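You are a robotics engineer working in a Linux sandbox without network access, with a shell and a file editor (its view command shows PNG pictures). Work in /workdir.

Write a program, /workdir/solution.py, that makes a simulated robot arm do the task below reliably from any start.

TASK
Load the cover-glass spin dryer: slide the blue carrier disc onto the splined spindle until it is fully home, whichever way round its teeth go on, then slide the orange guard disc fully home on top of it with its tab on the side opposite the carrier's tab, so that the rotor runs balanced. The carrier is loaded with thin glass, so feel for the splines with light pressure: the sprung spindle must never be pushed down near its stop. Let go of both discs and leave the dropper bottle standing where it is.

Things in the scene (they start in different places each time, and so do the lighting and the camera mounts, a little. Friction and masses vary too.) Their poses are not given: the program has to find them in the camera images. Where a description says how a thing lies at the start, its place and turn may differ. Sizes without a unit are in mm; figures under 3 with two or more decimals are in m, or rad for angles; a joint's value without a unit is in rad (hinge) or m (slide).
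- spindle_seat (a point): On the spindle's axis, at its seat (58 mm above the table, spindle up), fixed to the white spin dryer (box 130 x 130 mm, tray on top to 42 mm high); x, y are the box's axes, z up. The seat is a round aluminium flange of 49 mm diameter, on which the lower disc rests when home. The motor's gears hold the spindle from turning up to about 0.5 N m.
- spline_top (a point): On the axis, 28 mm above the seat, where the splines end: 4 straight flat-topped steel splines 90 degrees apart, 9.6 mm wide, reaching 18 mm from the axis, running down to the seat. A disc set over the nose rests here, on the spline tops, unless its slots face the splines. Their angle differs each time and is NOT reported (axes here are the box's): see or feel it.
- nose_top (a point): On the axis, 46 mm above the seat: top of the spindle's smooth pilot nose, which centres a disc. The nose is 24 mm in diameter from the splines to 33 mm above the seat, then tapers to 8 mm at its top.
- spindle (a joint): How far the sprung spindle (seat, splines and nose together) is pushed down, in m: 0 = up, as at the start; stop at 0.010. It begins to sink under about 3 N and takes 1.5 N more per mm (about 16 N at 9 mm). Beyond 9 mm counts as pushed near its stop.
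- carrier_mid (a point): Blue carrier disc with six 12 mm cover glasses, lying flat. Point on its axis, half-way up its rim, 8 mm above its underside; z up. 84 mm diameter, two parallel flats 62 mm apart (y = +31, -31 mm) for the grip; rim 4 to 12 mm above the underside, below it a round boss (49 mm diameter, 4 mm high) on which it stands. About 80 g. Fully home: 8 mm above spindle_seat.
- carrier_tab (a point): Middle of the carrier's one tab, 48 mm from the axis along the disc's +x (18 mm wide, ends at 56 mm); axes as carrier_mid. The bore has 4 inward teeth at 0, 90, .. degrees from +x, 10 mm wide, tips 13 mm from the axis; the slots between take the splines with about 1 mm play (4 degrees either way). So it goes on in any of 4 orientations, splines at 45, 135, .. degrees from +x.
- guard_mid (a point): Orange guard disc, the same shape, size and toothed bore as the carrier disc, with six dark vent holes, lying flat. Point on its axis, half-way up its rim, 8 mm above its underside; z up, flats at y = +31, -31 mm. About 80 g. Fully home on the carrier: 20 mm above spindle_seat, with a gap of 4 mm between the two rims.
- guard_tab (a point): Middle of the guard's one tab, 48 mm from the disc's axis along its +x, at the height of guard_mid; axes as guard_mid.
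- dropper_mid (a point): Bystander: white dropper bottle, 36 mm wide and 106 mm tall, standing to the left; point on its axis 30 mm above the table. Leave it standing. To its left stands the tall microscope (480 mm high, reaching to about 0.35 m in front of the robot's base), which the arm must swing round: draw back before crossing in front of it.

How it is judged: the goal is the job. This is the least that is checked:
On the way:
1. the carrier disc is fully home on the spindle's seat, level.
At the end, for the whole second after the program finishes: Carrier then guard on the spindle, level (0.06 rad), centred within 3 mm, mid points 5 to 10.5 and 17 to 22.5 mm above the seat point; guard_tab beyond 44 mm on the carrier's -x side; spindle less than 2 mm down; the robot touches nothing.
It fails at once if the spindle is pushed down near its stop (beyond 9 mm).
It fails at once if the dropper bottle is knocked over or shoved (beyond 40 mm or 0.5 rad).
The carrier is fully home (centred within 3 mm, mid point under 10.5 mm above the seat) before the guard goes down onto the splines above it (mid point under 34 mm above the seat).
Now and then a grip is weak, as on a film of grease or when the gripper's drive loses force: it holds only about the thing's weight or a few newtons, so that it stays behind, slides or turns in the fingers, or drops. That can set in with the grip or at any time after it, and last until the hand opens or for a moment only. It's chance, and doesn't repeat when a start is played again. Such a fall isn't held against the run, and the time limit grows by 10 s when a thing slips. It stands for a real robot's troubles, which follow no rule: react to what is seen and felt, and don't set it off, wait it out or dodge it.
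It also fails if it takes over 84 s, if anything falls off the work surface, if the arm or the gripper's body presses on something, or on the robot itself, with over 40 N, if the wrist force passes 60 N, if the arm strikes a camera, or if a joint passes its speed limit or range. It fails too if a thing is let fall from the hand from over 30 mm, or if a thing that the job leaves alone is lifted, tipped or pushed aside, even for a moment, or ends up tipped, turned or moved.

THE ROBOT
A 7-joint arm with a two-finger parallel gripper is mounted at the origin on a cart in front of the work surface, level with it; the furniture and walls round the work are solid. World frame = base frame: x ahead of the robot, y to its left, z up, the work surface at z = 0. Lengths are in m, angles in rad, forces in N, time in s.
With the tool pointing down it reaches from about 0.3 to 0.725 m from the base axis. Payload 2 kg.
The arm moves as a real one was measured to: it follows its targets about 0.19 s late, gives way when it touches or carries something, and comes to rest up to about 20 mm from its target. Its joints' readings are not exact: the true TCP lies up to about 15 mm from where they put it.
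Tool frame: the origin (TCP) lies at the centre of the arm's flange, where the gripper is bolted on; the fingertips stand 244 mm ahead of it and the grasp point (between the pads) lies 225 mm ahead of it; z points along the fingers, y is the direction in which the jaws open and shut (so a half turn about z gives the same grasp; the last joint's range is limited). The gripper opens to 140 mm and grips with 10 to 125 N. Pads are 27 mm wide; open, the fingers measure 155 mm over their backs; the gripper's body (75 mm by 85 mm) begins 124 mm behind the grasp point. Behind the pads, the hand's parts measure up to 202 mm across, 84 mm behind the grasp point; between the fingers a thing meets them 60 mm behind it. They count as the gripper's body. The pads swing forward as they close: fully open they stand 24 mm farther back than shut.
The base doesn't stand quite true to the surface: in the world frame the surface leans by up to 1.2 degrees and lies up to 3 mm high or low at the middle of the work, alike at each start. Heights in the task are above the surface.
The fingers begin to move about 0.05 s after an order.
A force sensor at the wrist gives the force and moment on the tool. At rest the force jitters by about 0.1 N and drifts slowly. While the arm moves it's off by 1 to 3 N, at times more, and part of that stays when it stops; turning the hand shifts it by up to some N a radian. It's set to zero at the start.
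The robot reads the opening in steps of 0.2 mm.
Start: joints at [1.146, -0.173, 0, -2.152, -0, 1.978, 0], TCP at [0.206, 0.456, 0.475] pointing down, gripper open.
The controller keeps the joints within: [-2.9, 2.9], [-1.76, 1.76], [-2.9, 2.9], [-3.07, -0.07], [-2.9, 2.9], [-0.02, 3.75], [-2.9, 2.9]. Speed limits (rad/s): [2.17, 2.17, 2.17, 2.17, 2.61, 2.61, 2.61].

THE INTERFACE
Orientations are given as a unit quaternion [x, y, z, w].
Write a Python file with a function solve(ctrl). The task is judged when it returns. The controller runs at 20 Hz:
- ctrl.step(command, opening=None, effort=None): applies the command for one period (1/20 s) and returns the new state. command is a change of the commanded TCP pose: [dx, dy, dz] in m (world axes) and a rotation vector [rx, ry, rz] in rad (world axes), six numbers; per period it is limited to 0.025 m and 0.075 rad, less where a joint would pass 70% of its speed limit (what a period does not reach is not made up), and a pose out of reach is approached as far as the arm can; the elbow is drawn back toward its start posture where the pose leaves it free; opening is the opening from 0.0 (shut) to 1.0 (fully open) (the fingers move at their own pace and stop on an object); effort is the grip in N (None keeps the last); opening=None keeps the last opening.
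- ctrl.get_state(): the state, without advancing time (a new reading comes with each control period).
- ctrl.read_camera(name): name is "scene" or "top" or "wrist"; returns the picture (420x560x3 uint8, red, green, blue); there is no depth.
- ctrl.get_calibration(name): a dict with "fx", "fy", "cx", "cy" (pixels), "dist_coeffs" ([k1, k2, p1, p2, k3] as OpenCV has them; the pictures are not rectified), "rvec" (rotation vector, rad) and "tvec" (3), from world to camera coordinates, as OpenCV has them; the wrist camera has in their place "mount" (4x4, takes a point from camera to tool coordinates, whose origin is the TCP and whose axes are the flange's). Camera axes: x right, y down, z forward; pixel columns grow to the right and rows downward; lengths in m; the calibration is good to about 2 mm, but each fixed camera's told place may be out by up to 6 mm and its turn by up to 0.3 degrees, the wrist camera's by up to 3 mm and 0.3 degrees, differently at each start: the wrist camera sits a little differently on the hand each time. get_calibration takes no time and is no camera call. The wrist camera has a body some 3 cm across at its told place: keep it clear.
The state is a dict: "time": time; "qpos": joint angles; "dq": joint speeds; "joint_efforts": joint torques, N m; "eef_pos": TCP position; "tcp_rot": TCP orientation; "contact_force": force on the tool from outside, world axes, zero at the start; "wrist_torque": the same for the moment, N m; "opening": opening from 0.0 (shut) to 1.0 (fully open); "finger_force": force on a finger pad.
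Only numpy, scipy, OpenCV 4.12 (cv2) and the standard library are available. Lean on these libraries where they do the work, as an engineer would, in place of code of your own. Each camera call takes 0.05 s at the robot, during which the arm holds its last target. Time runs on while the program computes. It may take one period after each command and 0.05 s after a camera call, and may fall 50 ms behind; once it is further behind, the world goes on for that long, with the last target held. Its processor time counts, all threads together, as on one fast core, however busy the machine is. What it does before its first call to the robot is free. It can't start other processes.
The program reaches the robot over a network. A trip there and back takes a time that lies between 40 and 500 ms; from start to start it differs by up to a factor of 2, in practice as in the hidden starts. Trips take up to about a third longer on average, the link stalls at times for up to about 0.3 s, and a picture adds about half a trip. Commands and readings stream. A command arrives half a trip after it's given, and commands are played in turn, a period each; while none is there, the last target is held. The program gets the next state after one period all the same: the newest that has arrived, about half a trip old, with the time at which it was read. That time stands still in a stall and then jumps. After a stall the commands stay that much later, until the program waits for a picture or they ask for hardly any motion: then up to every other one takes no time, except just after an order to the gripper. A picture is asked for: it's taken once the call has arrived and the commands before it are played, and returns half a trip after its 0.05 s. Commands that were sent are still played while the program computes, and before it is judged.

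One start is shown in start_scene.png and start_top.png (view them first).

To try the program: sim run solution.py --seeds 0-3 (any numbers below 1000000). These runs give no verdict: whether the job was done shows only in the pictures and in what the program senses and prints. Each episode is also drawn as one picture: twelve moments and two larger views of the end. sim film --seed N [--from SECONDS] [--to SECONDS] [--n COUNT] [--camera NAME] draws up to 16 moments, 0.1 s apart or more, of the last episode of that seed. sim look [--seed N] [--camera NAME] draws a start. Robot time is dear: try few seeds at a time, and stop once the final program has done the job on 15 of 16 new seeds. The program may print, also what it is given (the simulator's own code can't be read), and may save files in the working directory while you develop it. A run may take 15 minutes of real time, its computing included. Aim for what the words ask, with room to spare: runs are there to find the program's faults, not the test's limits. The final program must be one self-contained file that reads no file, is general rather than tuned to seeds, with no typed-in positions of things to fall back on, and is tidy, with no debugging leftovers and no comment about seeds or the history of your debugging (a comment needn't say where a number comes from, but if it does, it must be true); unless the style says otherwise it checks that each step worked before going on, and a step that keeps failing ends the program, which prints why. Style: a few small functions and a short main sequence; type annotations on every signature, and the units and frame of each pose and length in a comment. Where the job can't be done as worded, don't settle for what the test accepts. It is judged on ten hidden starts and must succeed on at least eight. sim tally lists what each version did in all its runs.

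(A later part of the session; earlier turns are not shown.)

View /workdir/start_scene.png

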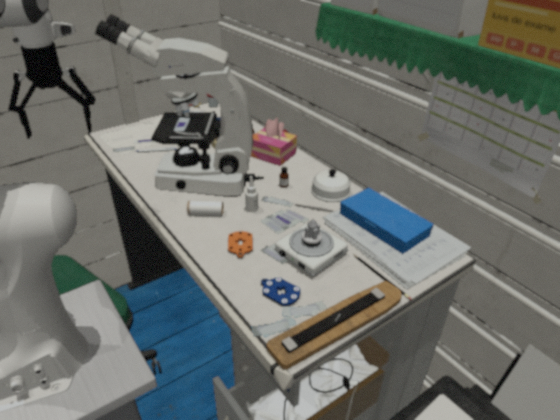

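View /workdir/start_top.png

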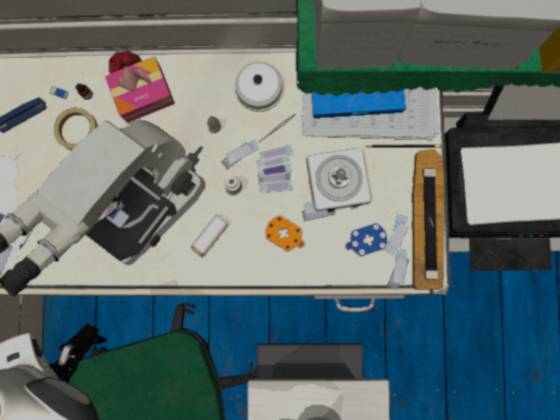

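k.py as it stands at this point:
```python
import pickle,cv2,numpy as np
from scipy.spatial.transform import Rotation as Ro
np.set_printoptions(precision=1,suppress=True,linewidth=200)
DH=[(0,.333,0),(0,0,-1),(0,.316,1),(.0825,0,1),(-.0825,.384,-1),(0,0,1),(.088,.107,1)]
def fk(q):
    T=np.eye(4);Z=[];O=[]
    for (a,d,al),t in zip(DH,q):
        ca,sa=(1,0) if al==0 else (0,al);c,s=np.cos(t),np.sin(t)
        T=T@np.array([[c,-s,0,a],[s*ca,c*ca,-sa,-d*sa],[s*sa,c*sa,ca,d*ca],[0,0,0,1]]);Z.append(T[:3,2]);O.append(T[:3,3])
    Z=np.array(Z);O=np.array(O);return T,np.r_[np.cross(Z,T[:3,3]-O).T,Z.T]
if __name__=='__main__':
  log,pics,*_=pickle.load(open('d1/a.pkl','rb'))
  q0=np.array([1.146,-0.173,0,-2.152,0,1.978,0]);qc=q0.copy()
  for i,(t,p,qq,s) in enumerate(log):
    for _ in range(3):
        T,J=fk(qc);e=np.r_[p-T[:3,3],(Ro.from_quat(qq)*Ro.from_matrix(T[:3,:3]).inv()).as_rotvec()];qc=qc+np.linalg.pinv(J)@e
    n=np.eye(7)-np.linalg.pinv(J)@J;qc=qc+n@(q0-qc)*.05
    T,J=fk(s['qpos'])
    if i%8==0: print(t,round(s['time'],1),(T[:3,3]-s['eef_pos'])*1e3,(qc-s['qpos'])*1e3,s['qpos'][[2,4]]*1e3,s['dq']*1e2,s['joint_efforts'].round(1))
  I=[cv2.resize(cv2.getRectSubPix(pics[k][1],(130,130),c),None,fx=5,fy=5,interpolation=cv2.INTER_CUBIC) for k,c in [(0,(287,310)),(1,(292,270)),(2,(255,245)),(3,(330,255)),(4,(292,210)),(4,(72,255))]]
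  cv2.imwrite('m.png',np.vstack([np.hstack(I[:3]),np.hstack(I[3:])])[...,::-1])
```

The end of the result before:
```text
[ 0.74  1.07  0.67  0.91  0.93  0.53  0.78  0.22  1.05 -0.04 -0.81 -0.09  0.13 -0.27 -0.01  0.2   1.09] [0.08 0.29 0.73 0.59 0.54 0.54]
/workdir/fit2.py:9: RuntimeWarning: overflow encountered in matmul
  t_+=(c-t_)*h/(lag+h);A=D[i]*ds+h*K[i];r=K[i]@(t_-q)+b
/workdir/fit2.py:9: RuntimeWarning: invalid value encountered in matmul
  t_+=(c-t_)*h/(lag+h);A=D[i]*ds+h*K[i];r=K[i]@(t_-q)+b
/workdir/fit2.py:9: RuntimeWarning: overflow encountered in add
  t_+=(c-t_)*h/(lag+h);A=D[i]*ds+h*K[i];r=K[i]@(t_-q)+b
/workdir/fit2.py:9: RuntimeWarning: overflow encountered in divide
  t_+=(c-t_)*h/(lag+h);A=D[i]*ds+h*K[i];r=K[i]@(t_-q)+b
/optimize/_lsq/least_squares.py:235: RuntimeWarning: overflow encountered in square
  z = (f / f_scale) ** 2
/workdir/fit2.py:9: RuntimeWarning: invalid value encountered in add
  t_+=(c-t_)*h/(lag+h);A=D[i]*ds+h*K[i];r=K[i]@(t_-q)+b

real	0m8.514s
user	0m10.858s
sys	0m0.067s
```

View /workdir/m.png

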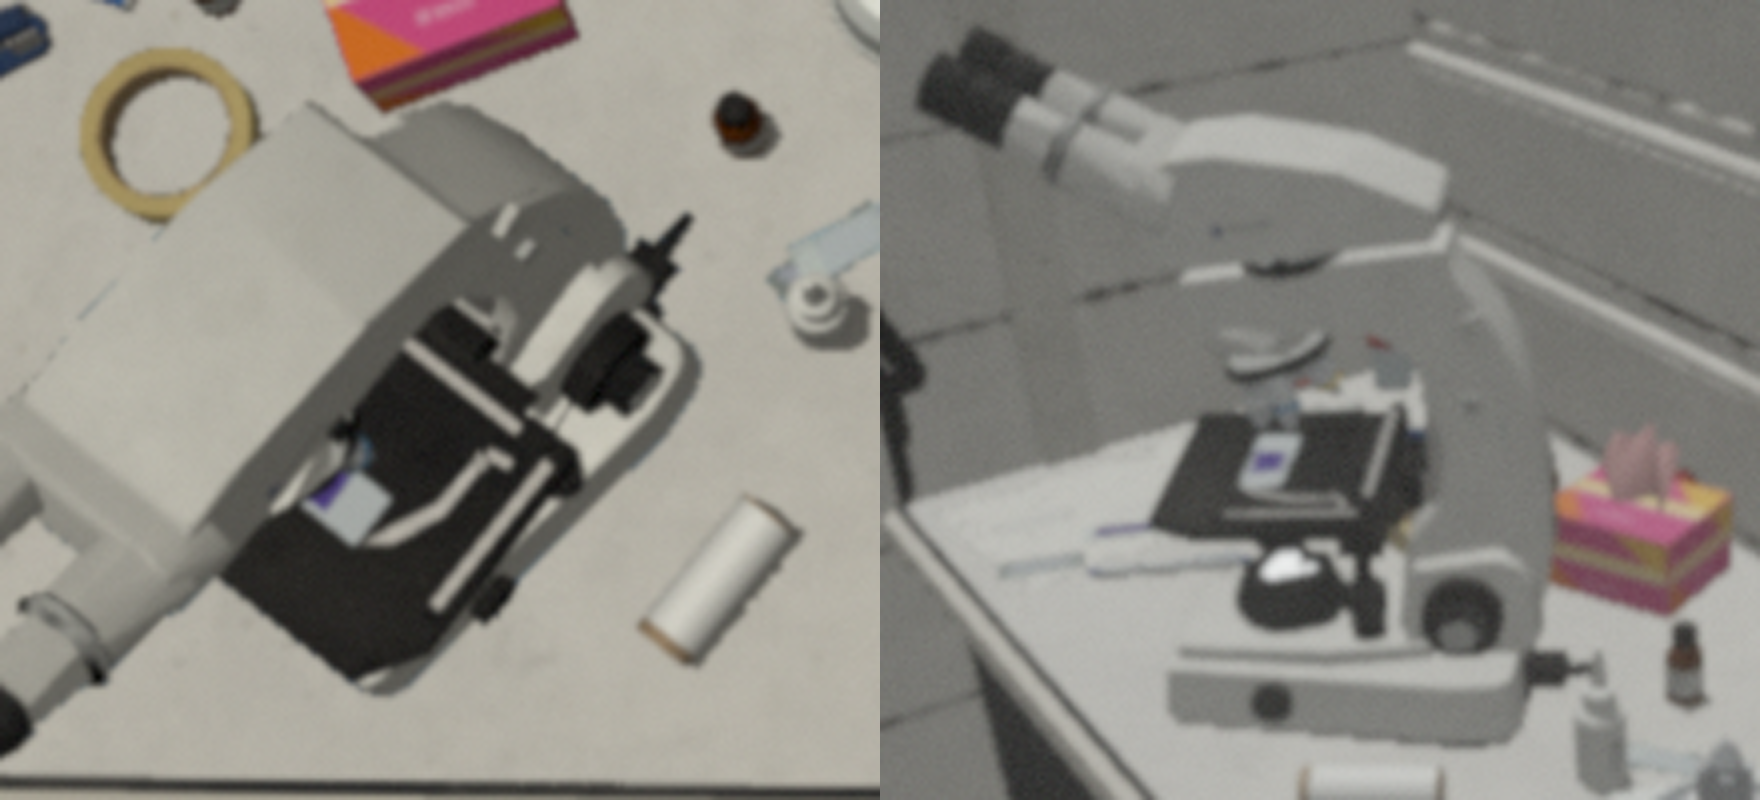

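```bash
cd /workdir; cat > fake.py <<'E'
from k import *
KQ=np.array([40,30,50,25,35,25,10.]);KX=np.array([400,400,400,15,15,15.]);DX=np.array([37,37,37,2,2,2.]);DQ=np.array([4,6,5,5,3,2,1.])
F=np.array([.85,1.05,.7,.85,.75,.58,.5])
class Fake:
    def __init__(s,seed,q=None):
        r=np.random.default_rng(seed);s.q=np.array([0.1,0.3,0,-2.,0,2.3,0]) if q is None else q;s.qc=s.q.copy();s.f=F*r.uniform(.75,1.25,7);s.w=r.uniform(.5,2.8)
        s.b=r.normal(0,.1,7);s.C=[s.qc]*int(r.integers(3,6));s.v=np.zeros(7);s.t=0;T,_=fk(s.q);s.p=T[:3,3];s.R=Ro.from_matrix(T[:3,:3])
    def get_state(s):
        T,_=fk(s.q);return dict(time=s.t,qpos=s.q.copy(),dq=s.v.copy(),eef_pos=T[:3,3],tcp_rot=Ro.from_matrix(T[:3,:3]).as_quat(),contact_force=np.zeros(3),opening=.5)
    def step(s,c,opening=None,effort=None):
        c=np.array(c);s.p=s.p+c[:3];s.R=Ro.from_rotvec(c[3:])*s.R
        T,J=fk(s.qc);n=np.eye(7)-np.linalg.pinv(J)@J;qc=s.qc-n[:,2]*s.qc[2]*.025
        for _ in range(2):
            T,J=fk(qc);qc=qc+np.linalg.pinv(J)@np.r_[s.p-T[:3,3],(s.R*Ro.from_matrix(T[:3,:3]).inv()).as_rotvec()]
        s.qc=qc;s.C.append(qc);c=s.C.pop(0);T,J=fk(s.q);K=np.diag(KQ)+J.T*KX@J;A=1.09*(np.diag(DQ)+J.T*DX@J)+.025*K;v=s.v
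        for _ in range(2):
            r=K@(c-s.q)+s.b-J[2]*s.w
            for _ in range(8):
                for j in range(7):
                    u=r[j]-A[j]@v+A[j,j]*v[j];v[j]=(max(u-s.f[j],0)+min(u+s.f[j],0))/A[j,j]
            s.q=s.q+.025*v
        s.t+=.05;return s.get_state()
E
cat > tune.py <<'E'
from fake import *
from multiprocessing import Pool
def run(a):
    ff,eps,ki,kp=a;out=[]
    for seed in range(6):
        c=Fake(seed);r=np.random.default_rng(seed);st=c.get_state();p=c.p.copy();R=c.R;cp,cR=p,R;I=np.zeros(6);hist=[]
        for m in range(6):
            big=m%2==0
            p1=np.array([r.uniform(.45,.64),r.uniform(-.1,.15),.36]) if big else p+r.normal(0,.005,3);R1=Ro.from_euler('z',r.uniform(-1,1))*Ro.from_euler('x',np.pi) if big else R
            n=30 if big else 4;p0,R0=p,R;w=(R1*R0.inv()).as_rotvec();E=[]
            for i in range(1,n+41):
                u=min(i/n,1);u=u*u*(3-2*u);p=p0+u*(p1-p0);R=Ro.from_rotvec(w*u)*R0
                Ra=Ro.from_quat(st['tcp_rot']);e=np.r_[p-st['eef_pos'],(R*Ra.inv()).as_rotvec()];_,J=fk(st['qpos']);K=np.diag(KQ)+J.T*KX@J
                dq=np.linalg.pinv(J)@e
                if i>n+(8 if big else 3): I+=ki*.05*np.clip(e,-np.r_[[.004]*3,[.015]*3],np.r_[[.004]*3,[.015]*3])
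                o=I+J@np.linalg.solve(K,ff*F*np.clip(dq/eps,-1,1))+kp*np.clip(e,-.01,.01)
                np_,nR=p+o[:3],Ro.from_rotvec(o[3:])*R;st=c.step(np.r_[np_-cp,(nR*cR.inv()).as_rotvec()]);cp,cR=np_,nR
                E.append([np.linalg.norm(e[:3]+(R.apply([0,0,.24])-Ra.apply([0,0,.24])))*1e3,np.linalg.norm(e[3:])*1e3])
            out.append(np.array(E)[[n+10,n+15,n+20,n+30,n+39]])
    o=np.array(out);return a,o[0::2,:,0].mean(0),o[1::2,:,0].mean(0),o[:,:,0].max(0),o[:,:,1].mean(0)
with Pool(4) as P:
    for x in P.map(run,[(0,1,0,0),(0,1,1.5,0),(0,1,2.5,0),(0,1,2,.5)]+[(ff,eps,ki,0) for ff in(.5,.7,.9) for eps in(.002,.005) for ki in(.7,1.4)]): print(*x)
E
OMP_NUM_THREADS=1 python3 tune.py
```

```text
(0, 1, 0, 0) [6.2 5.8 5.7 5.6 5.5] [5.5 5.3 5.2 5.1 5. ] [11.1 10.8 10.7 10.7 10.7] [23.3 22.  21.8 21.6 21.4]
(0, 1, 1.5, 0) [7.1 6.6 5.8 3.7 2.1] [3.  2.4 2.2 2.  1.8] [13.6 12.8 11.9  9.7  7.1] [19.2 17.6 15.   9.2  5.3]
(0, 1, 2.5, 0) [6.9 5.9 4.1 2.2 1.5] [3.4 2.8 2.9 2.5 1.7] [10.8  9.6  8.1  5.9  3.4] [18.8 17.  12.3  5.9  6.2]
(0, 1, 2, 0.5) [4.2 3.6 2.7 1.4 0.8] [2.2 1.9 1.7 1.4 1.2] [7.9 7.3 6.2 3.8 2.2] [16.9 14.6 10.8  5.1  3.2]
(0.5, 0.002, 0.7, 0) [4.3 3.9 3.6 2.7 2. ] [2.1 1.7 1.5 1.2 0.9] [8.9 8.2 7.6 6.4 5.3] [13.1 11.4  9.9  7.2  5.2]
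(0.5, 0.002, 1.4, 0) [4.3 3.8 3.1 1.5 0.8] [1.8 1.6 1.6 1.2 1.1] [9.8 8.8 7.6 5.  2.5] [12.4 10.6  7.9  3.3  2.2]
(0.5, 0.005, 0.7, 0) [4.5 4.1 3.7 2.8 2.1] [2.3 1.9 1.7 1.4 1.1] [10.   9.3  8.6  7.3  6. ] [13.1 11.6 10.3  7.9  6. ]
(0.5, 0.005, 1.4, 0) [4.7 4.2 3.4 1.8 1.2] [2.  1.7 1.6 1.2 1. ] [11.4 10.4  9.   6.   3.4] [12.8 11.1  8.5  4.2  3.1]
(0.7, 0.002, 0.7, 0) [3.1 2.8 2.4 1.7 1.3] [1.7 1.3 1.1 0.9 0.8] [7.  6.3 5.6 4.3 3.1] [9.2 7.7 6.4 4.4 3.2]
(0.7, 0.002, 1.4, 0) [3.2 2.7 2.  0.9 0.6] [1.6 1.5 1.3 1.1 0.8] [7.3 6.3 5.  2.7 1.7] [8.6 7.  4.9 2.2 1.6]
(0.7, 0.005, 0.7, 0) [3.3 2.9 2.6 1.9 1.5] [1.8 1.5 1.4 1.1 1. ] [8.1 7.4 6.6 5.1 3.7] [9.6 8.3 7.2 5.4 4.4]
(0.7, 0.005, 1.4, 0) [3.6 3.1 2.4 1.4 1. ] [1.8 1.5 1.3 1.1 1.1] [9.  8.  6.6 3.5 2.3] [9.6 7.8 5.8 3.5 3.2]
(0.9, 0.002, 0.7, 0) [2.2 1.8 1.6 1.1 0.9] [1.5 1.3 0.9 0.9 0.8] [5.  4.4 3.6 2.3 1.7] [5.4 4.3 3.5 2.7 2.2]
(0.9, 0.002, 1.4, 0) [2.5 2.  1.4 0.7 0.5] [1.5 1.5 1.1 0.9 0.8] [5.  4.3 2.8 1.9 1.7] [5.3 4.  2.9 1.7 1.3]
(0.9, 0.005, 0.7, 0) [2.5 2.1 1.9 1.4 1.2] [1.4 1.1 1.  1.  1. ] [5.4 4.7 3.8 3.2 2.4] [5.9 4.8 4.1 3.4 3.2]
(0.9, 0.005, 1.4, 0) [2.9 2.5 1.9 1.2 0.9] [1.5 1.4 1.3 1.2 1.1] [6.3 5.2 3.9 2.2 2.2] [6.3 4.9 3.9 3.  2.9]
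```

```bash
cd /workdir; cat > t2.py <<'E'
import pickle,cv2,numpy as np
from scipy.spatial.transform import Rotation as Ro
from scipy.optimize import least_squares
np.set_printoptions(precision=2,suppress=True,linewidth=200)
log,pics,top,c=pickle.load(open('d1/a.pkl','rb'))
def cam(st):
    T=np.eye(4);T[:3,:3]=Ro.from_quat(st['tcp_rot']).as_matrix();T[:3,3]=st['eef_pos'];return T@c['mount']
def rect(im,T,z,cx,cy,h,s):
    X,Y=np.meshgrid(np.arange(-h,h,s)+cx,np.arange(-h,h,s)+cy)
    P=(np.stack([X,Y,X*0+z],-1)-T[:3,3])@T[:3,:3];u=P[...,:2]/P[...,2:];u=u*(1+c['dist_coeffs'][0]*(u**2).sum(-1,keepdims=True))
    return cv2.remap(im,(u[...,0]*c['fx']+c['cx']).astype('f'),(u[...,1]*c['fy']+c['cy']).astype('f'),cv2.INTER_CUBIC)
z0=.2445-.2365
I=[rect(pics[k][1],cam(pics[k][2]),z+z0,x,y,.065,.0002) for k,z,x,y in[(4,.012,.475,.1),(3,.012,.475,.1),(4,.012,.55,-.075),(1,.042,.635,.055),(2,.042,.635,.055),(3,.042,.635,.055)]]
cv2.imwrite('m.png',np.vstack([np.hstack(I[:3]),np.hstack(I[3:])])[...,::-1])
E
python3 t2.py
```

View /workdir/m.png

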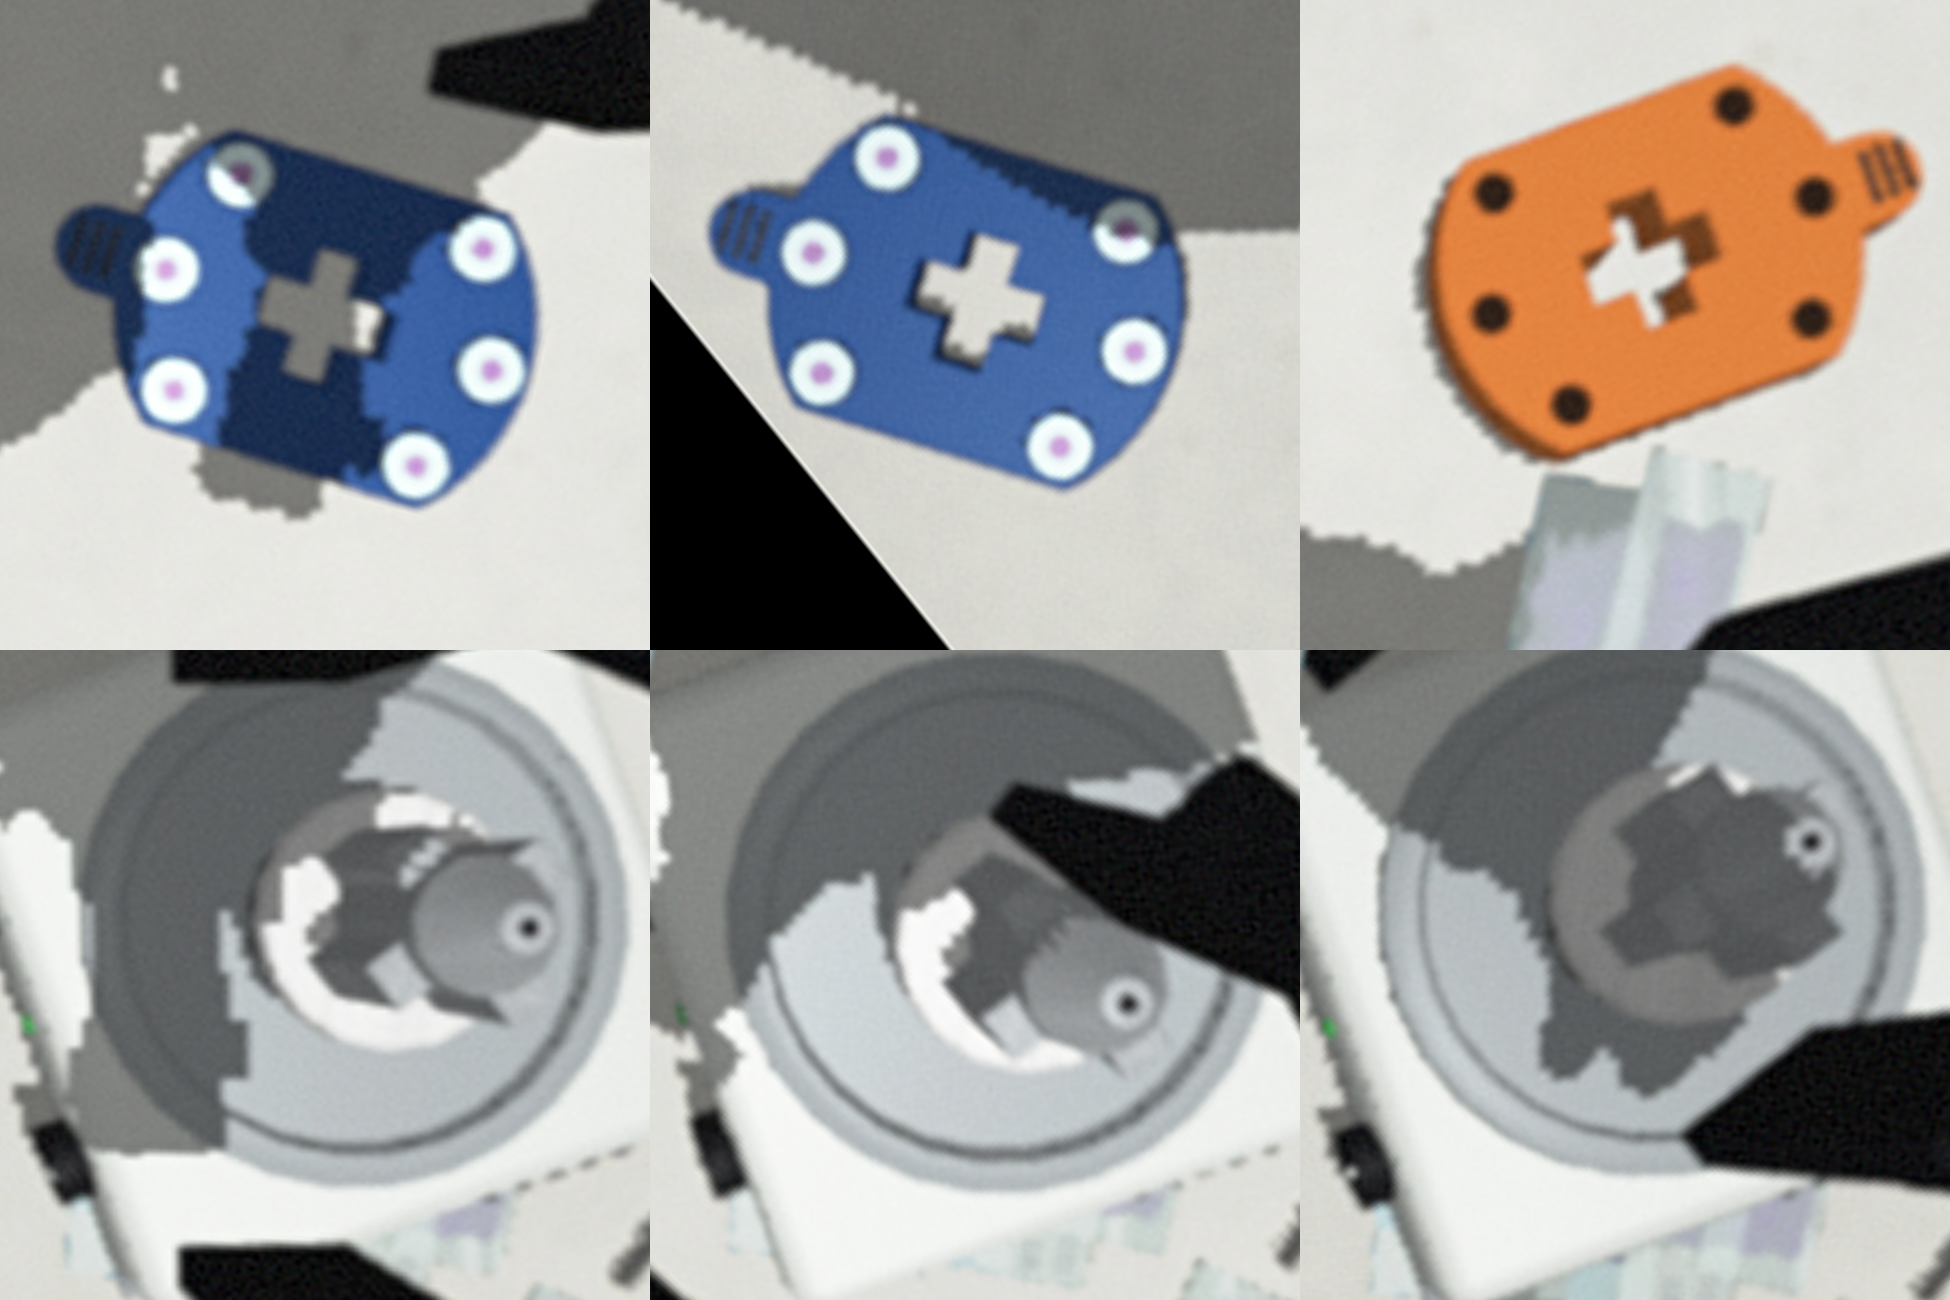

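```bash
cd /workdir; cat > solution.py <<'E'
"""Load the cover-glass spin dryer: the carrier, then the guard with its tab opposite.

Units are m, rad, N and s. A pose is a 4x4 matrix in the world frame unless said otherwise.
Disc frame: origin in the middle of the underside, x toward the tab, z up.
Hand frame: origin between the fingertips when they span a disc, x as the tool's, z toward
the wrist. So a level disc and a hand pointing down are both plain turns about z.
"""
from dataclasses import dataclass
from itertools import combinations
from typing import Any

import cv2
import numpy as np
from numpy import ndarray as Array
from scipy.optimize import least_squares
from scipy.spatial.transform import Rotation

# Dryer: heights above the table and radii, m.
TRAY_Z, SEAT_Z, SPLINE_Z, NOSE_Z = 0.040, 0.058, 0.086, 0.104
TRAY_RADIUS = 0.054
# Discs, m, in the disc frame: six dots (glasses or vents) in the top face, the x axis pair first.
THICKNESS = 0.012
DOT_ANGLES = np.radians([0, 180, 41.7, -41.7, 138.3, -138.3])
DOTS = np.c_[0.034 * np.cos(DOT_ANGLES), 0.034 * np.sin(DOT_ANGLES), np.full(6, THICKNESS)]
DOT_RADIUS = {"carrier": 0.006, "guard": 0.004}
# The patch of the top picture that is searched: its middle (world x, y) and half its side, m.
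BENCH_MID, BENCH_HALF = np.array([0.62, 0.02]), 0.24

PERIOD = 0.05  # s
HAND_IN_TOOL = np.array([[1, 0, 0, 0], [0, -1, 0, 0], [0, 0, -1, 0.2406], [0, 0, 0, 1.0]])  # m
OPEN, HOLDING = 0.57, 0.443  # openings: clear of a disc's flats, and on them
PAD_SWING = 0.0028  # m the fingertips advance from OPEN to HOLDING
GRIP_Z = 0.003  # m, fingertips above a held disc's underside
GRIP_FORCE, PRESS_FORCE = 50.0, 5.0  # N
CARRY_Z = 0.124  # m above the table: a held disc clears the nose and the bottle
YAW_RANGE = 2.65  # rad the hand may turn from the arm's bearing
ATTEMPTS = 4

# Arm: modified DH rows (a in m, d in m, twist in quarter turns), and a model of its give that
# matches logged motion: joint springs (N m/rad), TCP springs (N/m, N m/rad), friction (N m).
LINKS = [(0, 0.333, 0), (0, 0, -1), (0, 0.316, 1), (0.0825, 0, 1), (-0.0825, 0.384, -1),
         (0, 0, 1), (0.088, 0.107, 1)]
JOINT_SPRINGS = np.diag([40.0, 30, 50, 25, 35, 25, 10])
TCP_SPRINGS = np.diag([400.0, 400, 400, 15, 15, 15])
FRICTION = np.array([0.85, 1.05, 0.7, 0.85, 0.7, 0.58, 0.5])


class StepFailed(Exception):
    """A step did not have the result it should have."""


# ---------------------------------------------------------------- geometry

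def pose(position: Any, yaw: float = 0.0, pitch: float = 0.0, roll: float = 0.0) -> Array:
    """Pose from a position (m) and z-y-x Euler angles (rad)."""
    matrix = np.eye(4)
    matrix[:3, :3] = Rotation.from_euler("ZYX", [yaw, pitch, roll]).as_matrix()
    matrix[:3, 3] = position
    return matrix


def coordinates(frame: Array) -> Array:
    """x, y, z (m), yaw, pitch, roll (rad) of a pose."""
    return np.r_[frame[:3, 3], Rotation.from_matrix(frame[:3, :3]).as_euler("ZYX")]


def yaw_of(frame: Array) -> float:
    return float(np.arctan2(frame[1, 0], frame[0, 0]))


def tilt_of(frame: Array) -> float:
    return float(np.arccos(min(frame[2, 2], 1.0)))


def wrap(angle: float) -> float:
    return (angle + np.pi) % (2 * np.pi) - np.pi


def transform(frame: Array, points: Array) -> Array:
    return points @ frame[:3, :3].T + frame[:3, 3]


def twist(goal: Array, start: Array) -> Array:
    """Shift (m) and rotation vector (rad), in world axes, from one pose to another."""
    turn = Rotation.from_matrix(goal[:3, :3] @ start[:3, :3].T)
    return np.r_[goal[:3, 3] - start[:3, 3], turn.as_rotvec()]


def displaced(frame: Array, change: Array) -> Array:
    """The pose after a twist (m, rad, world axes)."""
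    moved = pose(frame[:3, 3] + change[:3])
    moved[:3, :3] = Rotation.from_rotvec(change[3:]).as_matrix() @ frame[:3, :3]
    return moved


def circle(radius: float, z: float = 0.0, count: int = 24) -> Array:
    """Points (m) on a level circle round the z axis."""
    angles = np.arange(count) * 2 * np.pi / count
    return np.c_[radius * np.cos(angles), radius * np.sin(angles), np.full(count, z)]


def jacobian(joints: Array) -> Array:
    """TCP twist (world axes) per joint turn."""
    frame, frames = np.eye(4), []
    for (a, d, quarters), angle in zip(LINKS, joints):
        frame = frame @ pose([a, 0, 0], roll=quarters * np.pi / 2) @ pose([0, 0, d], angle)
        frames.append(frame)
    axes, origins = np.array(frames)[:, :3, 2], np.array(frames)[:, :3, 3]
    return np.r_[np.cross(axes, origins[-1] - origins).T, axes.T]


# ---------------------------------------------------------------- vision

@dataclass
class View:
    """An RGB picture, its camera matrix (pixels), distortion and camera pose."""
    image: Array
    matrix: Array
    distortion: Array
    camera: Array

    def project(self, points: Array) -> Array:
        """Pixels of world points (m)."""
        local = transform(np.linalg.inv(self.camera), points)
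        flat = local[..., :2] / local[..., 2:]
        flat = flat * (1 + self.distortion[0] * (flat ** 2).sum(-1, keepdims=True))
        return flat * np.diag(self.matrix)[:2] + self.matrix[:2, 2]

    def sample(self, layer: Array, points: Array) -> Array:
        """Values of a picture layer at a 2D array of world points (m)."""
        return cv2.remap(layer, self.project(points).astype(np.float32), None, cv2.INTER_LINEAR)

    def onto_plane(self, pixels: Array, z: float) -> Array:
        """World x, y (m) where the pixels' rays meet the height z (m)."""
        flat = cv2.undistortPoints(pixels[:, None], self.matrix, self.distortion)[:, 0]
        rays = np.c_[flat, np.ones(len(flat))] @ self.camera[:3, :3].T
        return self.camera[:2, 3] + rays[:, :2] * (z - self.camera[2, 3]) / rays[:, 2:]


def level_grid(middle: Array, half: float, z: float) -> Array:
    """World points (m) 1 mm apart on a level square; x grows with the column, y with the row."""
    steps = np.arange(-half, half, 0.001)
    x, y = np.meshgrid(middle[0] + steps, middle[1] + steps)
    return np.dstack([x, y, np.full_like(x, z)])


def paint(image: Array, name: str) -> Array:
    """Mask of the disc's colour, in light and shadow alike."""
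    red, _, blue = cv2.split(cv2.GaussianBlur(image.astype(np.float32), (0, 0), 0.7))
    warmth = (red - blue) / (red + blue + 20)
    return np.uint8(warmth < -0.15 if name == "carrier" else warmth > 0.27)


def log_layer(channel: Array) -> Array:
    """Log brightness, in which an edge is as strong in shadow as in light."""
    return np.log(channel.astype(np.float32) + 10)


def edge_directions(layer: Array) -> Array:
    """Two-channel gradient whose length is near 1 on any clear edge."""
    gradient = np.dstack([cv2.Sobel(layer, -1, 1, 0), cv2.Sobel(layer, -1, 0, 1)])
    return gradient / (np.linalg.norm(gradient, axis=2, keepdims=True) + 0.1)


def fit_circles(view: View, layer: Array, guess: Array, centres: Array, radius: float,
                free: int) -> tuple[Array, float]:
    """Fit a pose to level circles (m, in its frame) across which the layer rises outward.

    Only the first `free` entries of the twist are fitted. Returns the pose and the share of
    the circles' length on which an edge agrees with it.
    """
    spokes = circle(1.0, count=120 // len(centres))
    points = (centres[:, None] + radius * spokes).reshape(-1, 3)
    spokes = np.tile(spokes, (len(centres), 1))
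    for reach in (0.003, 0.0015):
        offsets = np.linspace(-reach, reach, 31)
        lines = transform(guess, points[:, None] + spokes[:, None] * offsets[:, None])
        profiles = cv2.GaussianBlur(view.sample(layer, lines), (9, 1), 2)
        slopes = np.nan_to_num(np.gradient(profiles, offsets, axis=1))
        peaks = slopes.argmax(1)
        found = (slopes.max(1) > 15) & (peaks > 1) & (peaks < 29)
        if found.sum() < 12:
            return guess, 0.0
        edges = view.project(lines[found, peaks[found]])
        along = view.project(transform(guess, points + 1e-4 * np.cross(spokes, [0, 0, 1])))
        along = (along - view.project(transform(guess, points)))[found]
        normals = along[:, ::-1] * [1, -1] / np.linalg.norm(along, axis=1, keepdims=True)

        def misfit(change: Array) -> Array:
            moved = displaced(guess, np.pad(change, (0, 6 - free)))
            return ((view.project(transform(moved, points[found])) - edges) * normals).sum(1)

        fit = least_squares(misfit, np.zeros(free), loss="cauchy", f_scale=0.4, x_scale="jac",
                            ftol=1e-3)
        guess = displaced(guess, np.pad(fit.x, (0, 6 - free)))
    return guess, float((np.abs(fit.fun) < 0.8).sum() / len(points))


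def find_dryer(view: View, near: Array, half: float, fit_height: bool = False) -> Array:
    """Foot of the spindle's axis on the table (world, m), from the tray's rim.

    Looks within `half` (m) of `near`, whose height is kept unless it is to be fitted.
    """
    gray = cv2.cvtColor(view.image, cv2.COLOR_RGB2GRAY)
    hidden = paint(view.image, "carrier") | paint(view.image, "guard") | (gray < 25)
    layer = np.where(cv2.dilate(hidden, np.ones((5, 5))), np.nan, log_layer(gray))
    grid = level_grid(near, half + 0.06, near[2] + TRAY_Z)
    edges = np.nan_to_num(edge_directions(view.sample(layer, grid)))
    offsets = np.dstack(np.meshgrid(*[np.arange(-60, 61) * 0.001] * 2))
    radii = np.linalg.norm(offsets, axis=2, keepdims=True) + 1e-9
    ring = np.exp(-((radii - TRAY_RADIUS) / 0.002) ** 2)
    template = np.float32(ring / ring.sum() * offsets / radii)
    _, score, _, (column, row) = cv2.minMaxLoc(cv2.matchTemplate(edges, template, cv2.TM_CCORR))
    tray, share = fit_circles(view, layer, pose(grid[row + 60, column + 60]), np.zeros((1, 3)),
                              TRAY_RADIUS, 3 if fit_height else 2)
    if score < 0.15 or share < 0.2:
        raise StepFailed("the dryer's tray is not in sight")
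    return tray[:3, 3] - [0, 0, TRAY_Z]


def spline_angle(view: View, foot: Array) -> float:
    """World yaw (rad) of one spline: the one at which a drawing of the spindle fits best."""
    zoom, half = 2, 48  # the crop's half side is in pixels
    middle = view.project(foot + [0, 0, SPLINE_Z - 0.008])
    crop = cv2.getRectSubPix(view.image, (2 * half + 1, 2 * half + 1), tuple(middle))
    gray = cv2.resize(cv2.cvtColor(crop, cv2.COLOR_RGB2GRAY), None, fx=zoom, fy=zoom)
    edges = edge_directions(2 * cv2.GaussianBlur(log_layer(gray), (0, 0), 1.0))
    bar = np.array([[x, y, z] for z in (SPLINE_Z, SEAT_Z)
                    for x in (-0.018, 0.018) for y in (-0.0048, 0.0048)])
    bars = [bar, transform(pose([0, 0, 0], np.pi / 2), bar)]
    core = np.r_[circle(0.012, SEAT_Z), circle(0.012, SPLINE_Z)]
    nose = np.r_[circle(0.012, SPLINE_Z), circle(0.012, SPLINE_Z + 0.005), circle(0.004, NOSE_Z)]
    parts = [(core, 0), (bars[0], 0), (bars[1], 0), (bars[0][:4], 90), (bars[1][:4], 90), (nose, 0)]

    def score(angle: float) -> float:
        drawing = np.full(gray.shape, 255, np.uint8)
        for points, shade in parts:
            pixels = view.project(transform(pose(foot, angle), points)) - middle + half
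            outline = cv2.convexHull(np.int32(((pixels + 0.5) * zoom - 0.5) * 16))
            cv2.fillConvexPoly(drawing, outline, shade, cv2.LINE_AA, 4)
        smooth = cv2.GaussianBlur(np.float32(drawing[3:-3, 3:-3]), (0, 0), 1.2)
        model = np.dstack([cv2.Sobel(smooth, -1, 1, 0), cv2.Sobel(smooth, -1, 0, 1)])
        return float(cv2.matchTemplate(edges, model, cv2.TM_CCORR_NORMED).max())

    coarse = max(np.radians(np.arange(0, 90, 5)), key=score)
    return float(max(coarse + np.radians(np.arange(-4, 5)), key=score))


def spot_disc(view: View, name: str) -> Array:
    """Rough pose of a disc lying on the bench, from its outline in the top picture."""
    grid = level_grid(BENCH_MID, BENCH_HALF, THICKNESS)
    mask = view.sample(paint(view.image, name) * 255, grid) > 127
    mask = cv2.morphologyEx(np.uint8(mask), cv2.MORPH_CLOSE, np.ones((5, 5)))
    best, lowest = None, 0.5
    for outline in cv2.findContours(mask, cv2.RETR_EXTERNAL, cv2.CHAIN_APPROX_SIMPLE)[0]:
        shape = cv2.moments(cv2.convexHull(outline))
        if shape["m00"] < 2500:
            continue
        spread = np.array([[shape["mu20"], shape["mu11"]], [shape["mu11"], shape["mu02"]]])
        sizes, axes = np.linalg.eigh(spread / shape["m00"])
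        misfit = np.abs(np.log(np.sqrt(sizes) / [17.0, 23.5])).sum()  # a disc's spread, mm
        if misfit < lowest:
            x, y = grid[int(shape["m01"] / shape["m00"]), int(shape["m10"] / shape["m00"]), :2]
            best, lowest = pose([x, y, 0], np.arctan2(axes[1, 1], axes[0, 1])), misfit
    if best is None:
        raise StepFailed(f"the {name} is not in the top picture")
    return best


def dot_candidates(view: View, name: str, mask: Array) -> Array:
    """Pixels of the round gaps in a disc's colour."""
    if name == "guard":
        red = view.image[..., 0]
        mask = mask & (red > 0.5 * cv2.morphologyEx(red, cv2.MORPH_CLOSE, np.ones((15, 15))))
    gaps = cv2.morphologyEx(mask, cv2.MORPH_BLACKHAT, np.ones((21, 21)))
    gaps = cv2.morphologyEx(gaps, cv2.MORPH_OPEN, cv2.getStructuringElement(cv2.MORPH_ELLIPSE, (5, 5)))
    _, _, stats, centres = cv2.connectedComponentsWithStats(gaps)
    width, height, area = stats[:, 2:].T
    return centres[(area < 500) & (area > 0.5 * np.maximum(width, height) ** 2)]


def find_disc(view: View, name: str) -> Array | None:
    """Pose of a disc from its six dots in a wrist picture, or None if it is not in sight."""
    mask = paint(view.image, name)
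    pixels = dot_candidates(view, name, mask)
    if len(pixels) < 5:
        return None
    spots = view.onto_plane(pixels, view.camera[2, 3] - 1.0) @ [1, 1j]  # m, at 1 m below the lens
    pattern = DOTS[:, :2] @ [1, 1j]
    layer = log_layer(view.image[..., 0]) * (-1 if name == "carrier" else 1)
    for (first, second), (a, b) in ((pair, dots) for dots in ((0, 1), (2, 5), (3, 4))
                                    for pair in combinations(spots, 2)):
        scale = (first - second) / (pattern[a] - pattern[b])  # its angle is the disc's yaw
        if not 0.18 < 1 / abs(scale) < 0.5:
            continue
        middle = (first + second) / 2
        gaps = np.abs((middle + scale * pattern)[:, None] - spots) / abs(scale)
        matched = gaps.min(1) < 0.007
        if matched.sum() < 5:
            continue
        lens = view.camera[:3, 3]
        centre = lens + (np.array([middle.real, middle.imag, lens[2] - 1]) - lens) / abs(scale)
        local = np.linalg.inv(view.camera) @ pose(centre - [0, 0, THICKNESS], np.angle(scale))
        _, turn, shift = cv2.solvePnP(DOTS[matched], pixels[gaps.argmin(1)[matched]], view.matrix,
                                      view.distortion, cv2.Rodrigues(local[:3, :3])[0],
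                                      local[:3, 3:].copy(), useExtrinsicGuess=True)
        guess = view.camera @ displaced(np.eye(4), np.r_[shift.ravel(), turn.ravel()])
        disc, share = fit_circles(view, layer, guess, DOTS, DOT_RADIUS[name], 6)
        if share > 0.45:
            tab = circle(0.004, THICKNESS) + [0.049, 0, 0]
            ahead, behind = view.sample(mask, transform(disc, np.array([tab, tab * [-1, 1, 1]]))).sum(1)
            return disc if ahead > behind else disc @ pose([0, 0, 0], np.pi)
    return None


# ---------------------------------------------------------------- arm

class Arm:
    """Holds the hand on a goal pose in spite of the joints' friction."""

    def __init__(self, ctrl: Any) -> None:
        self.ctrl = ctrl
        self.state = ctrl.get_state()
        self.sent = self.tcp()  # the controller's target for the TCP
        self.goal = self.hand()
        self.trim = np.zeros(6)  # integrated TCP error, m and rad
        self.holding = False

    def tcp(self) -> Array:
        frame = pose(self.state["eef_pos"])
        frame[:3, :3] = Rotation.from_quat(self.state["tcp_rot"]).as_matrix()
        return frame

    def hand(self) -> Array:
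        return self.tcp() @ HAND_IN_TOOL

    def load(self) -> Array:
        """Force (N) and moment (N m) on the tool, world axes."""
        return np.r_[self.state["contact_force"], self.state["wrist_torque"]]

    def tick(self, trim: Any = 0.0, opening: float | None = None) -> None:
        """One period toward the goal; `trim` weighs the axes on which the error is integrated."""
        target = self.goal @ np.linalg.inv(HAND_IN_TOOL)
        error = twist(target, self.tcp())
        cap = np.repeat([0.004, 0.015], 3)
        self.trim += 1.4 * PERIOD * np.clip(error, -cap, cap) * trim
        jac = jacobian(self.state["qpos"])
        torque = 0.85 * FRICTION * np.clip(np.linalg.pinv(jac) @ error / 0.002, -1, 1)
        lead = jac @ np.linalg.solve(JOINT_SPRINGS + jac.T @ TCP_SPRINGS @ jac, torque)
        command = twist(displaced(target, self.trim + lead), self.sent)
        command /= max(1, np.linalg.norm(command[:3]) / 0.022, np.linalg.norm(command[3:]) / 0.07)
        self.sent = displaced(self.sent, command)
        self.state = self.ctrl.step(command, opening=opening, effort=GRIP_FORCE)
        if self.holding and self.state["opening"] < HOLDING - 0.06:
            self.holding = False
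            raise StepFailed("the disc slipped out of the fingers")

    def move(self, goal: Array, speed: float = 0.2) -> None:
        """Lead the goal to a hand pose at a mean speed (m/s); yaw never passes through pi."""
        start = coordinates(self.goal)
        change = coordinates(goal) - start
        duration = max(np.linalg.norm(change[:3]) / speed, np.abs(change[3:]).max() / 0.9,
                       2 * np.linalg.norm(change[:3]) ** 0.5)
        for share in np.linspace(0, 1, int(duration / PERIOD) + 2)[1:]:
            now = start + change * share ** 2 * (3 - 2 * share)
            self.goal = pose(now[:3], *now[3:])
            self.tick()

    def settle(self, tolerance: float = 0.001, limit: float = 2.0) -> None:
        """Wait until the hand rests within the tolerance (m) of the goal, or for `limit` s."""
        for count in range(int(limit / PERIOD)):
            before = self.hand()
            self.tick(trim=float(count > 7))
            error, step = (np.linalg.norm(twist(other, self.hand()) * np.repeat([1, 0.1], 3))
                           for other in (self.goal, before))
            if count > 4 and error < tolerance and 0 < step < 0.0003:
                return

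    def rise(self, z: float) -> None:
        """Move the fingertips straight up to the height z (m), if they are lower."""
        self.move(pose([0, 0, max(z - self.goal[2, 3], 0)]) @ self.goal)

    def fingers(self, opening: float) -> None:
        self.holding = False
        for _ in range(12):
            self.tick(opening=opening)

    def look(self, name: str = "wrist") -> View:
        image, told = self.ctrl.read_camera(name), self.ctrl.get_calibration(name)
        self.state = self.ctrl.get_state()
        if name == "wrist":
            camera = self.tcp() @ told["mount"]
        else:
            camera = np.linalg.inv(displaced(np.eye(4), np.r_[told["tvec"], told["rvec"]]))
        matrix = np.array([[told["fx"], 0, told["cx"]], [0, told["fy"], told["cy"]], [0, 0, 1]])
        return View(image, matrix, np.asarray(told["dist_coeffs"], float), camera)

    def touch_down(self, lowest: float) -> bool:
        """Lower the hand until it feels something (True) or reaches the height `lowest` (m)."""
        unloaded = self.load()[2]
        while self.hand()[2, 3] > lowest and self.goal[2, 3] > lowest - 0.02:
            if self.load()[2] - unloaded > 3.0:
                return True
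            self.goal = pose([0, 0, -0.02 * PERIOD]) @ self.goal
            self.tick(trim=np.array([1, 1, 0, 1, 1, 1]))
        return False


# ---------------------------------------------------------------- the job

def within_turn(yaw: float, position: Array) -> bool:
    """Whether the last joint can give the hand this world yaw (rad) at a position (m)."""
    return abs(wrap(yaw) - np.arctan2(position[1], position[0])) < YAW_RANGE


def plan_turns(arm: Arm, disc: Array, foot: Array, tab_yaws: list[float]) -> tuple[float, float]:
    """The hand's yaw on the disc (0 or pi) and the tab's world yaw, for the least turning (rad)."""
    options = []
    for flip in (0.0, np.pi):
        for tab in tab_yaws:
            pick, place = wrap(yaw_of(disc) + flip), wrap(tab + flip)
            spare = len(tab_yaws) == 1 or within_turn(place + np.pi, foot)  # for the guard's sake
            if within_turn(pick, disc[:3, 3]) and within_turn(place, foot) and spare:
                options.append((abs(pick - yaw_of(arm.goal)) + abs(place - pick), flip, tab))
    if not options:
        raise StepFailed("the wrist cannot turn far enough")
    return min(options)[1:]


def inspect(arm: Arm, name: str, rough: Array, foot: Array) -> Array:
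    """Hover over a disc's rough pose, jaws across its flats, and return its exact pose."""
    yaw = min((wrap(yaw_of(rough) + flip) for flip in (0, np.pi)), key=abs)
    arm.move(pose([*rough[:2, 3], foot[2] + CARRY_Z], yaw))
    arm.settle(0.01)
    disc = find_disc(arm.look(), name)
    if disc is None:
        raise StepFailed(f"the {name} is not in the wrist picture")
    return disc


def pick(arm: Arm, disc: Array, flip: float, foot: Array) -> None:
    """Grip a disc by its flats; on the table, the fingertips feel for their height."""
    on_table = disc[2, 3] - foot[2] < 0.015 and tilt_of(disc) < 0.12
    if on_table:
        disc = pose(disc[:3, 3], yaw_of(disc))
    grasp = disc @ pose([0, 0, GRIP_Z], flip)
    above = grasp @ pose([0, 0, 0.016])
    arm.move(pose([*above[:2, 3], arm.goal[2, 3]], yaw_of(grasp)))
    arm.settle(0.006)
    arm.move(above, 0.12)
    arm.settle(0.002)
    if on_table:
        if not arm.touch_down(disc[2, 3] - 0.014) or arm.hand()[2, 3] > disc[2, 3] + 0.005:
            raise StepFailed("the fingertips did not meet the table beside the disc")
        grasp[2, 3] = arm.hand()[2, 3] + PAD_SWING + GRIP_Z
        arm.goal = grasp
    else:
        arm.move(grasp, 0.03)
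    arm.settle()
    arm.fingers(0.0)
    if abs(arm.state["opening"] - HOLDING) > 0.025:
        raise StepFailed("the fingers did not close on the flats")
    arm.holding = True


def seen_grip(arm: Arm, view: View, name: str) -> Array:
    """Pose of the held disc in the hand frame; fails unless it sits squarely there."""
    disc = find_disc(view, name)
    if disc is None:
        raise StepFailed(f"the {name} is not seen in the hand")
    grip = np.linalg.inv(arm.hand()) @ disc
    if tilt_of(grip) > 0.1 or abs(grip[0, 3]) > 0.012 or abs(grip[2, 3] + GRIP_Z) > 0.007:
        raise StepFailed(f"the {name} has shifted in the fingers")
    return grip


def press_home(arm: Arm, home_z: float, splines_z: float) -> None:
    """Slide the held disc down with light pressure, twisting it while it rests on the splines.

    home_z and splines_z are the hand's heights (m) with the disc home and on the spline tops.
    """
    unloaded = arm.load()
    sweep = np.radians(np.r_[np.full(20, 0.5), np.full(40, -0.5), np.full(240, 0.5)])
    pressed = swept = 0
    for _ in range(int(22 / PERIOD)):
        load, z = arm.load() - unloaded, arm.hand()[2, 3]
        pressed = pressed + 1 if load[2] > 0.6 * PRESS_FORCE else 0
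        if z < home_z + 0.005 and pressed > 3:
            return
        if z < home_z - 0.007 or swept == len(sweep):
            break
        change = np.zeros(6)
        change[2] = 0.004 * np.clip(PRESS_FORCE - load[2], -5, 5) * PERIOD
        change[:2] = 0.002 * (load[:2] - np.clip(load[:2], -1.5, 1.5)) * PERIOD
        change[5] = 0.8 * (load[5] - np.clip(load[5], -0.1, 0.1)) * PERIOD
        if pressed > 10 and abs(z - splines_z) < 0.007 and abs(load[5]) < 0.15:
            change[5] += sweep[swept]
            swept += 1
        arm.goal = displaced(arm.goal, change)
        arm.tick(trim=np.array([1, 1, 0, 1, 1, 1]) * (z > splines_z + 0.012))
    raise StepFailed("the disc did not slide home")


def place(arm: Arm, name: str, foot: Array, tab_yaw: float, home: float) -> None:
    """Carry the held disc over the spindle and slide it down to `home` (m above the table)."""
    arm.rise(foot[2] + CARRY_Z)
    arm.settle(0.008)
    grip = seen_grip(arm, arm.look(), name)
    hover = foot + [0, 0, CARRY_Z - GRIP_Z]
    arm.move(pose(hover, tab_yaw) @ np.linalg.inv(grip))
    arm.settle(0.003)
    view = arm.look()
    grip, axis = seen_grip(arm, view, name), find_dryer(view, foot, 0.015)
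    arm.move(pose(axis + [0, 0, NOSE_Z + 0.006], tab_yaw) @ np.linalg.inv(grip))
    arm.settle()
    table_z = arm.goal[2, 3] - NOSE_Z - 0.006  # the hand's height were the disc on the table
    press_home(arm, table_z + home, table_z + SPLINE_Z)
    arm.goal = arm.hand()
    arm.settle(0.002, 0.5)


def let_go(arm: Arm, foot: Array) -> None:
    arm.fingers(OPEN)
    arm.rise(foot[2] + CARRY_Z)
    arm.settle(0.008)


def is_home(disc: Array, foot: Array, home: float, tab_yaws: list[float]) -> bool:
    return (np.linalg.norm(disc[:2, 3] - foot[:2]) < 0.012 and tilt_of(disc) < 0.08
            and abs(disc[2, 3] - foot[2] - home) < 0.005
            and min(abs(wrap(yaw_of(disc) - yaw)) for yaw in tab_yaws) < (0.3 if len(tab_yaws) == 1 else 1))


def load_disc(arm: Arm, name: str, rough: Array, foot: Array, home: float,
              tab_yaws: list[float]) -> Array:
    """Put a disc home with its tab at one of the world yaws (rad); returns its pose there."""
    for _ in range(ATTEMPTS):
        try:
            disc = inspect(arm, name, rough, foot)
            flip, tab_yaw = plan_turns(arm, disc, foot, tab_yaws)
            pick(arm, disc, flip, foot)
            place(arm, name, foot, tab_yaw, home)
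            let_go(arm, foot)
            disc = find_disc(arm.look(), name)
            if disc is not None and is_home(disc, foot, home, tab_yaws):
                return disc
            raise StepFailed("it is not home")
        except StepFailed as problem:
            print(f"{name}: {problem}")
            raise
    raise StepFailed(f"the {name} is not home after {ATTEMPTS} attempts")


def swing_in(arm: Arm) -> None:
    """Draw back and swing round the microscope, to the front of the bench."""
    arm.tick(opening=OPEN)
    arm.move(pose([0.22, 0.24, 0.19], 0.83), 0.25)
    arm.move(pose([0.38, 0.05, 0.17], 0.15), 0.25)


def survey(arm: Arm, rough: Array) -> tuple[Array, float]:
    """The spindle's foot (world, m) and a spline's yaw (rad), seen from close above."""
    arm.move(pose(rough + [-0.01, 0, CARRY_Z + 0.012]))
    arm.settle(0.003)
    view = arm.look()
    foot = find_dryer(view, rough, 0.03, fit_height=True)
    return foot, spline_angle(view, foot)


def solve(ctrl: Any) -> None:
    arm = Arm(ctrl)
    try:
        top = arm.look("top")
        carrier, guard = spot_disc(top, "carrier"), spot_disc(top, "guard")
        foot = find_dryer(top, np.r_[BENCH_MID, 0], 0.18)
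        swing_in(arm)
        foot, spline = survey(arm, foot)
        fits = [wrap(spline + np.pi / 4 + quarter * np.pi / 2) for quarter in range(4)]
        carrier = load_disc(arm, "carrier", carrier, foot, SEAT_Z, fits)
        load_disc(arm, "guard", guard, foot, SEAT_Z + THICKNESS, [yaw_of(carrier) + np.pi])
        print("Both discs are home, with their tabs opposite.")
    except StepFailed as problem:
        print(f"Stopped: {problem}.")
E
cat > t3.py <<'E'
from solution import *
import pickle,glob,os,time
np.set_printoptions(precision=1,suppress=True,linewidth=200)
def mk(im,c,st=None):
    if st is None: cam=np.linalg.inv(displaced(np.eye(4),np.r_[c['tvec'],c['rvec']]))
    else:
        T=pose(st['eef_pos']);T[:3,:3]=Rotation.from_quat(st['tcp_rot']).as_matrix();cam=T@c['mount']
    return View(im,np.array([[c['fx'],0,c['cx']],[0,c['fy'],c['cy']],[0,0,1]]),c['dist_coeffs'],cam)
def sh(T): return None if T is None else coordinates(T)*np.repeat([1e3,57.3],3)
if __name__=='__main__':
  for f in sorted(glob.glob('d0/*.pkl'),key=os.path.getmtime):
    v=mk(*pickle.load(open(f,'rb'))['top']);t=time.process_time()
    print(f,sh(spot_disc(v,'carrier'))[[0,1,3]],sh(spot_disc(v,'guard'))[[0,1,3]],find_dryer(v,np.r_[BENCH_MID,0],.18)*1e3,round(time.process_time()-t,2))
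  log,pics,top,c=pickle.load(open('d1/a.pkl','rb'))
  for tag,im,st in pics:
    v=mk(im,c,st);t=time.process_time();print(tag,sh(find_disc(v,'carrier')),sh(find_disc(v,'guard')),time.process_time()-t)
    if tag[:3] in('ove','dry'):
        t=time.process_time();f=find_dryer(v,np.array([.631,.05,0]),.03,True);print('   ',f*1e3,np.degrees(spline_angle(v,f)),time.process_time()-t)
E
python3 t3.py
```

```text
d0/802921.pkl [436.   69.  105.6] [ 463.  -157.    55.9] [612.6  43.3   0. ] 0.11
d0/787204.pkl [413.  -89.   59.5] [406.  179.   80.6] [592.2 113.9   0. ] 0.09
d0/841851.pkl [ 464.  101. -162.] [549.  -83.  162.2] [632.4  50.6   0. ] 0.09
d0/904784.pkl [ 546.   -40.  -170.7] [ 443.   130.  -171.1] [608.  148.4   0. ] 0.09
d0/822858.pkl [428.  111.  111.6] [ 519.  -100.  -143.4] [631.3  71.4   0. ] 0.09
d0/506203.pkl [504.  -75.  169.6] [495.   68.   80.3] [626.5  55.2   0. ] 0.09
d0/812063.pkl [527. -35. 117.] [ 457. -139. -150.] [574.9 100.7   0. ] 0.09
d0/571644.pkl [486.  -35.  153.4] [418.  126.   86.4] [630.7 102.    0. ] 0.09
d0/683591.pkl [441.  113.   90.3] [ 469.   -35.  -161.8] [602.7 102.4   0. ] 0.09
d0/780881.pkl [443.  110.   71.1] [ 461.  -123.    50.5] [596.8  -6.9   0. ] 0.09
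d0/842975.pkl [ 583.  -130.   109.6] [481.  146.  151.4] [642.7  54.5   0. ] 0.09
d0/698557.pkl [459.  127.  166.7] [ 537.  -152.   116.1] [592.1  56.3   0. ] 0.09
d0/535476.pkl [512.  -62.   66.5] [465.  104.  106.8] [615.3 155.1   0. ] 0.09
d0/919356.pkl [ 615.  -113.    65.4] [483.  -10.  109.3] [633.   65.2   0. ] 0.09
d0/924962.pkl [546.   17.   47.7] [ 477.  -125.    59.2] [672.5 134.1   0. ] 0.09
d0/852693.pkl [429.  119.   53.8] [ 620.  -106.   144.6] [624.8 104.4   0. ] 0.09
d0/756512.pkl [ 502. -146. -149.] [401.  154.   81.8] [550.6  49.7   0. ] 0.09
d0/885399.pkl [ 434.  -133.    89.7] [400.  189.   82.8] [557.7  11.5   0. ] 0.09
d0/927954.pkl [ 576.  -35. -178.] [482.  110.   50.9] [622.7  92.3   0. ] 0.09
d0/843113.pkl [474.  -55.   70.9] [450.  124.   59.1] [625.4 111.    0. ] 0.09
d0/610605.pkl [ 530.  -149.  -147.3] [429.  -46.  151.9] [588.3   4.5   0. ] 0.09
d0/512159.pkl [460.   89.   78.5] [ 641.  -105.   123.8] [638.8  84.1   0. ] 0.09
d0/677042.pkl [513.  -82.  168.3] [431.   56.  126.8] [581.5  80.    0. ] 0.09
d0/359518.pkl [563.  -81.   69.1] [426.  154.  160.6] [630.4  73.7   0. ] 0.09
over [ 475.8   95.9    9.  -163.4    0.3   -0.8] [560.  -95.6  -6.6 -19.6  -2.3   1.8] 0.03987745399999998
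    [643.4  41.7   0.9] 54.0 0.10528698199999997
dry1 [ 475.5   97.1    9.5 -163.1    1.6   -1.4] [554.8 -92.5   0.6 -20.    0.7  -0.2] 0.032860102999999974
    [642.5  43.9  -2.5] 54.0 0.10668385100000011
dry2 [ 474.7   98.     8.3 -162.9    1.7   -1.1] [553.5 -89.4   2.6 -19.9  -1.1   2.2] 0.03330019600000034
    [640.8  45.   -2.7] 52.0 0.10554639999999971
dry3 [474.3  93.   38.5  12.4  16.2 -17.4] None 0.025623851999999836
    [641.6  40.7  -1.8] 54.0 0.10406888999999975
car [ 474.3   98.3   12.4 -162.2   -0.8    1. ] [556.6 -90.5   5.1 -19.5  -0.8   1.5] 0.03729456299999967
free None None 0.00894286299999969
touch None None 0.007953654000000032
o0.443 [ 475.    99.9    6.3 -162.2    0.7   -1.2] None 0.024072487999999836
o0 [ 474.1   96.9    9.8 -162.6    0.4   -0.1] None 0.022711516999999848
o1 None None 0.008966383999999827
```

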